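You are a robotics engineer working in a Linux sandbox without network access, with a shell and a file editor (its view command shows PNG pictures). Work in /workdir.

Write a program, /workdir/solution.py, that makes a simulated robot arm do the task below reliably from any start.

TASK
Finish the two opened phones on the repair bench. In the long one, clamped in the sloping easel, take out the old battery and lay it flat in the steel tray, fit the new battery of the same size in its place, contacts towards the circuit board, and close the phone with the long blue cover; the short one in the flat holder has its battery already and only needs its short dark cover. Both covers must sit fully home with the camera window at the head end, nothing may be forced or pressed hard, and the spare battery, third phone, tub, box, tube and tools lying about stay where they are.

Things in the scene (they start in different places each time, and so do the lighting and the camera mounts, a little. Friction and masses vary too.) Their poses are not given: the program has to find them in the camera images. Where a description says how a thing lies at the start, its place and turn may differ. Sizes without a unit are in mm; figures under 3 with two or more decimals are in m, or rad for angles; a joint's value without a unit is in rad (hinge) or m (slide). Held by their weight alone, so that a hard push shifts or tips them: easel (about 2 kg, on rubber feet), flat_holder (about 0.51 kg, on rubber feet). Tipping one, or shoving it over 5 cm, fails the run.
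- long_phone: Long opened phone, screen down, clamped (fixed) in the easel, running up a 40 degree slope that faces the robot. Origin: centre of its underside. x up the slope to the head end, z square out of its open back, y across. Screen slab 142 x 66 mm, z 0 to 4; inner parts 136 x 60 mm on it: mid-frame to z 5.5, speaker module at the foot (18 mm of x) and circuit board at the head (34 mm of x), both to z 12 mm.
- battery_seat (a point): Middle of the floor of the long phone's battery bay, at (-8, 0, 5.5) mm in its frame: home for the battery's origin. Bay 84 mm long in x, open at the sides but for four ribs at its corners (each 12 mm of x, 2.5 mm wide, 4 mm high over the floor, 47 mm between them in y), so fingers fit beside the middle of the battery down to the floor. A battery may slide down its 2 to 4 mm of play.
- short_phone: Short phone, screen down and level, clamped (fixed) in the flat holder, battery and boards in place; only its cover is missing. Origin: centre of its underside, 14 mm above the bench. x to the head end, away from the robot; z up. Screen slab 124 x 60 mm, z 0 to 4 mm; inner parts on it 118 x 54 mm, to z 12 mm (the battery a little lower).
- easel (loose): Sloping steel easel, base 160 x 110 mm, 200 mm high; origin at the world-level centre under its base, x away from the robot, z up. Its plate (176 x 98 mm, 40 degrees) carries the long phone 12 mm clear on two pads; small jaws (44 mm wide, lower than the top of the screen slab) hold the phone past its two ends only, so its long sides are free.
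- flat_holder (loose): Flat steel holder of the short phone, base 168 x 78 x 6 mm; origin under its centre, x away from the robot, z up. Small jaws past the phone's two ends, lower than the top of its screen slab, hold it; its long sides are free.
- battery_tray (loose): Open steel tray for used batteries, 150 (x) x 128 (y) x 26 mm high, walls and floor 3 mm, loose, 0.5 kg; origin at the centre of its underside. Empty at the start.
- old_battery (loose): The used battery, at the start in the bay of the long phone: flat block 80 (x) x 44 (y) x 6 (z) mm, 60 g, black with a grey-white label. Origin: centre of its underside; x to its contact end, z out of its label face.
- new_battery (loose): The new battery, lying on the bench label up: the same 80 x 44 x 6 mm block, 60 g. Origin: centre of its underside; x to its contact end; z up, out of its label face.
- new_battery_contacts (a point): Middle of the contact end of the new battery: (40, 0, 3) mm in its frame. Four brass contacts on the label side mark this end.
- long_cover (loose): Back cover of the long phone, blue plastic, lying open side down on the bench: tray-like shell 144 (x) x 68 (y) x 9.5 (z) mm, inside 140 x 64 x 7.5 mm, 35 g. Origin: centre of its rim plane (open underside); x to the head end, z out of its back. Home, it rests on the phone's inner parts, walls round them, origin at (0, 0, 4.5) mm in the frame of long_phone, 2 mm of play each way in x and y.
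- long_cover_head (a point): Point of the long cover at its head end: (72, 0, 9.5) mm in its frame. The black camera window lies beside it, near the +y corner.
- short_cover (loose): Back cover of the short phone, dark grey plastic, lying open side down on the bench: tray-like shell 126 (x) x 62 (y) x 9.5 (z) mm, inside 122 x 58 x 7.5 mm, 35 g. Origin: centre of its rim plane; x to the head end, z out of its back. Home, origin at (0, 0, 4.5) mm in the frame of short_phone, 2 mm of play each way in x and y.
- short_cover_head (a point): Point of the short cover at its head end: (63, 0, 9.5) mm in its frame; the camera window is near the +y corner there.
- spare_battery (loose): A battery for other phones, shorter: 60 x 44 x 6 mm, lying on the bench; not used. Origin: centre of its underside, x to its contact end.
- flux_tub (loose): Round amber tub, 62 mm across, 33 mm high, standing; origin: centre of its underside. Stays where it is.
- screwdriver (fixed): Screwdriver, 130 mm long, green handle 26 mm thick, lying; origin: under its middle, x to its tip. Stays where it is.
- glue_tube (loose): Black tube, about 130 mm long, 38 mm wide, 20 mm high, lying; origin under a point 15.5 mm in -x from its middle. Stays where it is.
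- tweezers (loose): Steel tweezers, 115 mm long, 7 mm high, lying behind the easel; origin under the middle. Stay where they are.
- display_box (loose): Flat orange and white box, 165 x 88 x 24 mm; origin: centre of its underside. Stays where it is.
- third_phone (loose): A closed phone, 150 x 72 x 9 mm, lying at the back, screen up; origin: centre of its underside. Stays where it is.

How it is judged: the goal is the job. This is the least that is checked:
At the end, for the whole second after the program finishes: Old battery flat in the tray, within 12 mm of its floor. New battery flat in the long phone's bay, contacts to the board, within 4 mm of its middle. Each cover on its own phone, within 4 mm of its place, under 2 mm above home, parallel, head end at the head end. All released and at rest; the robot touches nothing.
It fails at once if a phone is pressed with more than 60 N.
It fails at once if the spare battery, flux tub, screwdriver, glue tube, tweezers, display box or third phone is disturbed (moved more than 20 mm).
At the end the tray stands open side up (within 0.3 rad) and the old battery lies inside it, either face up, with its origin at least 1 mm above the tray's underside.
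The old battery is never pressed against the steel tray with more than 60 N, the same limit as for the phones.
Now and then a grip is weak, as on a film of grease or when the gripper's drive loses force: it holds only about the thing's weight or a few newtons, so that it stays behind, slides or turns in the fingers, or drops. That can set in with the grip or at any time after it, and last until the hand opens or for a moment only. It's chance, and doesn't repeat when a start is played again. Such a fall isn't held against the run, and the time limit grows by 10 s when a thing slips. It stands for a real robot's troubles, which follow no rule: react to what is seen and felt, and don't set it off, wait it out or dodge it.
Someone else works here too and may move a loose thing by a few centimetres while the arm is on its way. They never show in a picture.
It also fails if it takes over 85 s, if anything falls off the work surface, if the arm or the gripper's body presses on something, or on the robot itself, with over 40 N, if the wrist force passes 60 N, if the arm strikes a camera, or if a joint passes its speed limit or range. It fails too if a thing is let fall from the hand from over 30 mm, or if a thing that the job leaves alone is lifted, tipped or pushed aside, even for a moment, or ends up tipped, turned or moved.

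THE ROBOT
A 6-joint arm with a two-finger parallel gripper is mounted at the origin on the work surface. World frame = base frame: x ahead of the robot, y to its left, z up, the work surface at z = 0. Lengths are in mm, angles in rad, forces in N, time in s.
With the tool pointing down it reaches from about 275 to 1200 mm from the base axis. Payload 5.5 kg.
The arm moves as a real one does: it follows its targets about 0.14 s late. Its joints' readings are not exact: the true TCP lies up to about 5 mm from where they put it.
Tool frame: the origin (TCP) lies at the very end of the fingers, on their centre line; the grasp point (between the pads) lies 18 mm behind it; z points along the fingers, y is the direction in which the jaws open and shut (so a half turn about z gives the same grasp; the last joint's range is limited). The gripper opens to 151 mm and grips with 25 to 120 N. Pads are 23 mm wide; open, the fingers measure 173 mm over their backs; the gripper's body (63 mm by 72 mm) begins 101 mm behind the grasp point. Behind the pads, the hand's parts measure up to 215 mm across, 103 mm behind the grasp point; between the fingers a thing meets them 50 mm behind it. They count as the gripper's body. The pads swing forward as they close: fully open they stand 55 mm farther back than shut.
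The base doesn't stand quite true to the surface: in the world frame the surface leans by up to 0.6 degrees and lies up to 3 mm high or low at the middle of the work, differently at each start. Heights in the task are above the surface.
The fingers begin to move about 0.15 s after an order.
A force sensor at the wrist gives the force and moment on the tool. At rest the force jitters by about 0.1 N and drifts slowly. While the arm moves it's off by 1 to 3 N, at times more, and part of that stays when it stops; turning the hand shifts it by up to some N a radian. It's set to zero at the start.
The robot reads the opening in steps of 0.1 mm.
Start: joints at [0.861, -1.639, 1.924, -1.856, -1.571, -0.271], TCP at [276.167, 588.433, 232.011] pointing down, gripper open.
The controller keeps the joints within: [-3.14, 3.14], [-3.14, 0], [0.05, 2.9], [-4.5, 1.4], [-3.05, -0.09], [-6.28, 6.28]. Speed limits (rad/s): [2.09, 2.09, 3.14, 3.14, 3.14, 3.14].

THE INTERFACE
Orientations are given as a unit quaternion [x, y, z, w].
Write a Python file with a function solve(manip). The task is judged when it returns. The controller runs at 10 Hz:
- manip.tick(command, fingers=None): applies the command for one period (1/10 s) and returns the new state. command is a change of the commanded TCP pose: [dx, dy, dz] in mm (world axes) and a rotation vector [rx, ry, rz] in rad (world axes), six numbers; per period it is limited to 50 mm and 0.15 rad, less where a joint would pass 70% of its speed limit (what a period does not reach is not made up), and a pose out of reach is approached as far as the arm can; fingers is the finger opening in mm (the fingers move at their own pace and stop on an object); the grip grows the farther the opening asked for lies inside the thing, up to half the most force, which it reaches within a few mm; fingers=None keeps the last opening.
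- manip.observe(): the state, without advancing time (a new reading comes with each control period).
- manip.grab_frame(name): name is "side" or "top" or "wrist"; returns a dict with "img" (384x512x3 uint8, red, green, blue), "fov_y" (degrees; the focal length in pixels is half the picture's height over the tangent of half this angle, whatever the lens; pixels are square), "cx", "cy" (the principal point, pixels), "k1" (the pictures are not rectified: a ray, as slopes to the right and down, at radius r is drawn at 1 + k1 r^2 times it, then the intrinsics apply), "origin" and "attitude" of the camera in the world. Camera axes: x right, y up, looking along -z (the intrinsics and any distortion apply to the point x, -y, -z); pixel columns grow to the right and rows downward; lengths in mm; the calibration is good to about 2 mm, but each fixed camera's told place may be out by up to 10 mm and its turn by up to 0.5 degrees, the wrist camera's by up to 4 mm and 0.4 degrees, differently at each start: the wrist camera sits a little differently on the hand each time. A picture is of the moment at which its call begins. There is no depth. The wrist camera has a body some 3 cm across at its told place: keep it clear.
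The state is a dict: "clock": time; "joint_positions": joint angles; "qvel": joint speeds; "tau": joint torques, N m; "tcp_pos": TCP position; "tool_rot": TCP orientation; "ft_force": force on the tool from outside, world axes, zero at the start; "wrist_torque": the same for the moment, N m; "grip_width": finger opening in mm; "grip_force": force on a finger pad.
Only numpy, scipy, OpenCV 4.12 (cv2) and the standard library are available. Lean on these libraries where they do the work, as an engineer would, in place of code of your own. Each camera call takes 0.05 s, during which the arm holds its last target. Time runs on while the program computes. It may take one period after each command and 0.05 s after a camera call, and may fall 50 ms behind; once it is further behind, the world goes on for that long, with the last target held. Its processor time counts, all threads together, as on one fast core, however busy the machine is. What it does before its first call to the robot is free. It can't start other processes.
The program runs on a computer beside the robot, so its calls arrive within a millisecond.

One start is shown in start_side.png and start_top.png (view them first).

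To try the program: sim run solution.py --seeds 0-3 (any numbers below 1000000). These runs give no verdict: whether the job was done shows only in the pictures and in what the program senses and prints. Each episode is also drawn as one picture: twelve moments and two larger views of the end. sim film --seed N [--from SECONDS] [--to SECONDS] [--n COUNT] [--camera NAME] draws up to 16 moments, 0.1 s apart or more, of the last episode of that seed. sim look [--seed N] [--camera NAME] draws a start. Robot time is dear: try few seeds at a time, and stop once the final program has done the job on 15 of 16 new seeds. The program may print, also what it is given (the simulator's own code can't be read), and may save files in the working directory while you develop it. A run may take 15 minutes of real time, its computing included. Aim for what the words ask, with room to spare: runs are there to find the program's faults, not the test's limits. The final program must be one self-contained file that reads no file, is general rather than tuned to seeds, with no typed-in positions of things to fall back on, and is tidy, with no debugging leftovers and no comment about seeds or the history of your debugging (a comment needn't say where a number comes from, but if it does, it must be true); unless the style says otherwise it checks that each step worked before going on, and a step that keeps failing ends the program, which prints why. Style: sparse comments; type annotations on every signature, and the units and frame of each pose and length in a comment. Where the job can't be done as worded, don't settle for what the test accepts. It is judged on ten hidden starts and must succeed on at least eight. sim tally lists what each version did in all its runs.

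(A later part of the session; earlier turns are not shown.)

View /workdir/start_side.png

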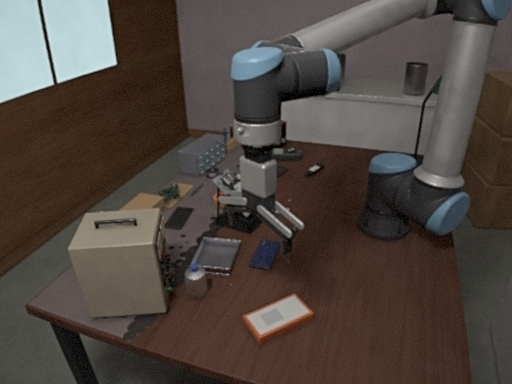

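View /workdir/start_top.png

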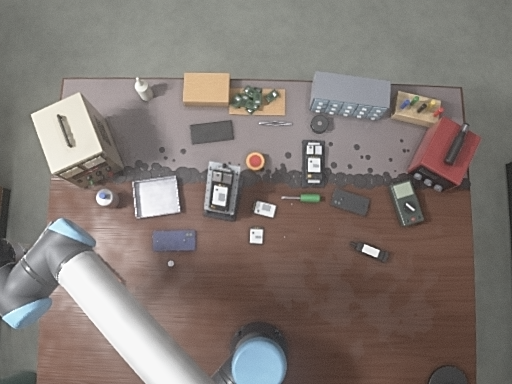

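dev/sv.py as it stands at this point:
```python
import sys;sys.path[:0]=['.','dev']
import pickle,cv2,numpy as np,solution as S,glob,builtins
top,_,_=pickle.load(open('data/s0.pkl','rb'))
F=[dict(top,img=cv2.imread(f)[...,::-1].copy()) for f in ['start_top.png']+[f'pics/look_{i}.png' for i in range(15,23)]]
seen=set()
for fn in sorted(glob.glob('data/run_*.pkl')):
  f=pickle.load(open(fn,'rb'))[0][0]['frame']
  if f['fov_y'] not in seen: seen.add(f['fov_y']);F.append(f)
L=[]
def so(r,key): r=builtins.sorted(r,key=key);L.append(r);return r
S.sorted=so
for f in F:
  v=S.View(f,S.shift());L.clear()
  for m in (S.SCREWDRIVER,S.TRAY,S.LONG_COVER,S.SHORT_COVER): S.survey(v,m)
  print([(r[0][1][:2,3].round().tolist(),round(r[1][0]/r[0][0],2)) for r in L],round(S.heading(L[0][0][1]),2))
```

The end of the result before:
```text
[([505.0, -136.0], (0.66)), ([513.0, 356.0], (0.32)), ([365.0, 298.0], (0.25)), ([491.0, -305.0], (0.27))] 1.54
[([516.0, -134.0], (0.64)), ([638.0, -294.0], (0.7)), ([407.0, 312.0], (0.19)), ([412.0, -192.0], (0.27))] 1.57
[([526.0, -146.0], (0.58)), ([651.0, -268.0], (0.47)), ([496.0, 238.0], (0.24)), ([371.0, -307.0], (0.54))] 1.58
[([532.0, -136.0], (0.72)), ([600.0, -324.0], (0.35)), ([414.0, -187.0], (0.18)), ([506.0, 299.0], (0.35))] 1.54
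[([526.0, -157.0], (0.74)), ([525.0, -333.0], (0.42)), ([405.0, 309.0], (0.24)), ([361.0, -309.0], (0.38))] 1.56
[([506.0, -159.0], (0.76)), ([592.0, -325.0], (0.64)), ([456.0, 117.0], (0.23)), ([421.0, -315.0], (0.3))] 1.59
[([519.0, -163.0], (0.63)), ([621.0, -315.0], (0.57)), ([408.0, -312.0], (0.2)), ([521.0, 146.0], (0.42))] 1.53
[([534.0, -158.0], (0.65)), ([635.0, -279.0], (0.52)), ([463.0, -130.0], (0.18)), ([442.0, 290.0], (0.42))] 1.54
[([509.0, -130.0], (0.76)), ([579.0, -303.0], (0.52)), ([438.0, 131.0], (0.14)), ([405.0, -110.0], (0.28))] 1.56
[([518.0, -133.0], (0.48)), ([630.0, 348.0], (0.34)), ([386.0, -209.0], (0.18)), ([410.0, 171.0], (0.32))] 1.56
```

```bash
cd /workdir; sed -i "s/f\['fov_y'\] not in seen: seen.add(f\['fov_y'\])/f['origin'][0] not in seen: seen.add(f['origin'][0])/" dev/sv.py; python3 dev/sv.py | sed 's/np.float..//g' | tail -n +10; (cat solution.py dev/tail.py dev/fault.py; echo "DROP={};CROOK={'short cover':shift(0,3.5,0)}") > dev/f1.py
(cat solution.py dev/tail.py dev/fault.py; echo "DROP={};CROOK={'new battery':shift(0,3,0)}") > dev/f2.py
for i in 1 2; do sim run dev/f$i.py --seeds $((9+i)) > dev/f$i.txt; done; head -36 dev/f1.txt; grep -A8 "obs screw" dev/f1.txt; tail -3 dev/f1.txt; head -2 dev/f2.txt; grep -A40 FAULT dev/f2.txt
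```

```text
[([518.0, -133.0], (0.48)), ([630.0, 348.0], (0.34)), ([386.0, -209.0], (0.18)), ([410.0, 171.0], (0.32))] 1.56
[([524.0, -135.0], (0.65)), ([612.0, 326.0], (0.48)), ([404.0, -296.0], (0.19)), ([488.0, 257.0], (0.44))] 1.57
[([515.0, -128.0], (0.52)), ([638.0, -289.0], (0.63)), ([399.0, 318.0], (0.22)), ([409.0, -189.0], (0.31))] 1.59
[([511.0, -143.0], (0.55)), ([548.0, 299.0], (0.35)), ([406.0, -300.0], (0.26)), ([301.0, 343.0], (0.5))] 1.55
[([503.0, -135.0], (0.51)), ([549.0, -313.0], (0.39)), ([491.0, 140.0], (0.15)), ([403.0, -301.0], (0.6))] 1.57
[([523.0, -134.0], (0.71)), ([507.0, 343.0], (0.58)), ([392.0, 225.0], (0.2)), ([403.0, -155.0], (0.37))] 1.57
[([505.0, -119.0], (0.46)), ([621.0, -267.0], (0.71)), ([334.0, 327.0], (0.17)), ([462.0, -303.0], (0.26))] 1.57
[([510.0, -134.0], (0.69)), ([522.0, -309.0], (0.41)), ([361.0, -295.0], (0.17)), ([408.0, 192.0], (0.32))] 1.57
[([509.0, -135.0], (0.41)), ([585.0, 241.0], (0.76)), ([417.0, -223.0], (0.15)), ([455.0, 330.0], (0.27))] 1.58
[([514.0, -145.0], (0.76)), ([515.0, 335.0], (0.36)), ([501.0, 143.0], (0.19)), ([372.0, -287.0], (0.35))] 1.57
[([514.0, -139.0], (0.66)), ([608.0, -285.0], (0.57)), ([426.0, -298.0], (0.16)), ([410.0, 306.0], (0.4))] 1.57
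[([513.0, -142.0], (0.62)), ([593.0, 261.0], (0.5)), ([385.0, -223.0], (0.2)), ([410.0, 214.0], (0.28))] 1.57
[([500.0, -137.0], (0.67)), ([612.0, -354.0], (0.39)), ([396.0, 259.0], (0.17)), ([435.0, -319.0], (0.29))] 1.59
seed 10: stopped at 85.00 s: out of time (85.0 s, 4.5 s of it while the program computed)
  peaks (forces smoothed over 0.04 s; joint_speed as a share of its limit): {'wrist_N': 13.78, 'joint_speed': 0.47}
  printed:
    data/run_80e0b2.pkl
    3.67 #1 obs short cover True [0.87, 0.88] [405.1, 190.5, -1.6][0.03, 0.002, 0.0] d [-2.6 -1.2 -1.6]
      grasp (0.0, array([0., 0.]))
    4.49 #2 obs short cover True [0.81, 0.81, 0.59, 0.81, 0.81] [405.0, 190.3, 0.0][0.035, -0.002, 0.001] d [-0.1 -0.3  1.6]
    7.51 touch 7.45 of 16.0 F [-1.1  0.   3.1]
    8.91 #3 hold [0.9, 0.89] [-0.5, 0.0, 4.9][0.0, 0.0, -0.0] 59.2 64
    10.32 #4 hold [0.88, 0.88] [-0.5, 0.0, 4.9][0.0, 0.0, -0.0] 59.2 64
    10.32 #4 obs short phone True [0.95] [536.4, 336.1, 13.8][-0.075, 0.002, 0.001] d [-3.1 -4.7 -0.2]
    11.14 #5 hold [0.82, 0.84] [-0.5, 0.0, 4.9][0.0, 0.0, -0.0] 59.2 64
    11.14 #5 obs short phone True [0.96, 0.76] [536.5, 336.1, 13.9][-0.077, 0.005, 0.001] d [0.1 0.  0. ]
    13.57 touch 3.73 of 12 F [-0.8 -1.7  3.1]
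    FAULT crooked
    14.87 #6 obs short cover True [0.69, 0.7, 0.58, 0.7] [537.5, 340.7, 25.5][-0.081, 0.002, -0.0] d [0.6 4.7 7.2]
    14.87 SEATED short cover False [0.6, 4.7, 7.2][-0.005, -0.003, -0.001]
    14.9 s, short cover: it is not seen lying in its place
    15.88 #7 obs short cover True [0.71, 0.7, 0.51, 0.65, 0.66] [537.3, 340.1, 19.7][-0.073, -0.006, -0.004] d [-0.2 -0.6 -5.8]
    15.88 SEATED short cover False [0.5, 4.1, 1.4][0.004, -0.011, -0.005]
    17.05 #8 obs short cover True [0.72, 0.67, 0.56, 0.74, 0.71] [537.2, 340.2, 22.1][-0.076, 0.009, -0.002] d [-0.1  0.1  2.3]
    21.3 touch None of 12.5 F [-0.1 -0.1  0. ]
    22.7 #9 hold [0.75, 0.76] [0.6, 0.0, 4.9][0.0, 0.0, -0.0] 59.0 64
    23.5 #10 hold [0.77, 0.73] [0.2, 0.0, 4.9][0.0, 0.0, -0.0] 59.0 64
    23.5 #10 obs short phone True [0.93] [536.4, 336.1, 13.8][-0.076, 0.004, 0.001] d [-0.2  0.  -0.1]
    24.32 #11 hold [0.73, 0.73] [0.4, 0.0, 4.9][0.0, 0.0, -0.0] 59.0 64
    24.32 #11 obs short phone True [0.96, 0.73] [536.5, 336.0, 13.7][-0.078, 0.007, 0.001] d [ 0.2 -0.  -0.1]
    25.25 #12 hold [0.73, 0.75] [0.5, 0.0, 4.9][0.0, 0.0, -0.0] 59.0 64
    26.95 touch 5.35 of 15.5 F [-1.1 -0.1  3.9]
    27.45 #13 hold [0.73, 0.74] [0.6, 0.0, 4.9][0.0, 0.0, -0.0] 59.0 64
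    29.1 touch 5.34 of 15.5 F [-0.7 -0.2  4.2]
    29.7 #14 hold [0.74, 0.74] [0.3, 0.0, 4.9][0.0, 0.0, -0.0] 59.0 64
    31.35 touch 5.36 of 15.5 F [-0.5 -0.1  3.7]
    31.85 #15 hold [0.75, 0.75] [0.4, 0.0, 4.9][0.0, 0.0, -0.0] 59.0 64
    33.0 touch 2.95 of 15.5 F [-0.5 -0.5  2.5]
    33.6 #16 hold [0.75, 0.76] [0.6, 0.0, 4.9][0.0, 0.0, -0.0] 59.0 64
    84.95 touch 5.69 of 15.5 F [-0.5 -0.3  5.2]
seed 10 drawn, picture: /workdir/pics/film_26_10.png
1 run
seed 11: ran (73.98 s, 4.48 s of it while the program computed)
  peaks (forces smoothed over 0.04 s; joint_speed as a share of its limit): {'wrist_N': 17.64, 'joint_speed': 0.59}
    FAULT crooked
    47.96 #19 obs new battery True [0.88, 0.96] [560.8, 57.5, 124.3][-0.174, -0.692, -0.007] d [-2.9  2.3 -1.3]
    47.96 SEATED new battery False [-2.9, 2.3, -1.3][0.003, 0.002, 0.001]
    48.0 s, new battery: it is not seen lying in its place
    48.71 #20 obs new battery True [0.92, 0.96, 0.9] [560.4, 57.6, 125.6][-0.176, -0.691, -0.002] d [ 0.6 -0.   1.3]
    48.71 SEATED new battery False [-2.4, 2.3, 0.1][0.001, 0.003, 0.005]
    49.51 #21 obs new battery True [0.87, 0.95, 0.83] [560.2, 57.8, 126.0][-0.177, -0.691, 0.002] d [0.  0.1 0.4]
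    53.46 touch None of 12.5 F [0.  0.  0.1]
    54.86 #22 hold [0.79, 0.8] [-0.4, 0.0, 1.8][0.0, 0.0, -0.0] 40.2 62
    55.46 #23 hold [0.78, 0.8] [-0.5, 0.0, 1.8][0.0, 0.0, -0.0] 40.2 62
    55.46 #23 obs long phone True [0.96] [571.7, 53.5, 128.0][-0.183, -0.695, -0.003] d [ 0.2  0.3 -0.1]
    56.21 #24 hold [0.77, 0.77] [-0.7, 0.0, 1.8][0.0, 0.0, -0.0] 40.2 62
    58.56 touch 7.84 of 11.0 F [-9.9  1.8  8.2]
    59.86 #25 obs new battery True [0.95, 0.95] [560.9, 56.0, 125.4][-0.189, -0.695, 0.001] d [-2.2  0.4 -0.5]
    59.86 SEATED new battery True [-2.2, 0.4, -0.5][-0.004, -0.0, 0.0]
    61.31 #26 obs long cover True [0.49, 0.94, 0.74, 0.94] [406.2, 261.9, -7.1][-0.783, -0.001, -0.001] d [ 6.   9.2 -7.1]
      grasp (0.0, array([0., 0.]))
    62.44 #27 obs long cover True [0.93, 0.94, 0.86] [406.3, 262.1, -7.5][-0.781, 0.001, 0.002] d [-0.1  0.2 -0.4]
    64.24 touch 3.38 of 9.5 F [-4.8 -0.5 11.9]
    65.64 #28 hold [0.94, 0.95] [-0.1, 0.0, 6.2][0.0, 0.0, -0.0] 65.4 65
    67.19 #29 hold [0.83, 0.83] [-0.1, 0.0, 6.2][0.0, 0.0, -0.0] 65.4 65
    67.19 #29 obs long phone True [0.95] [571.5, 53.5, 128.1][-0.184, -0.697, -0.005] d [-0.1 -0.1  0.1]
    68.09 #30 hold [0.8, 0.8] [-0.0, 0.0, 6.2][0.0, 0.0, -0.0] 65.4 65
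    71.04 touch 10.21 of 13.0 F [-11.    1.9   9.4]
    72.34 #31 obs long cover True [0.83, 0.83, 0.68, 0.84] [567.4, 54.5, 129.3][-0.184, -0.699, -0.005] d [-2.5  0.3 -0.9]
    72.34 SEATED long cover True [-2.5, 0.3, -0.9][-0.0, -0.002, -0.001]
    done: battery changed and both phones closed
seed 11 drawn, picture: /workdir/pics/film_27_11.png
1 run
```

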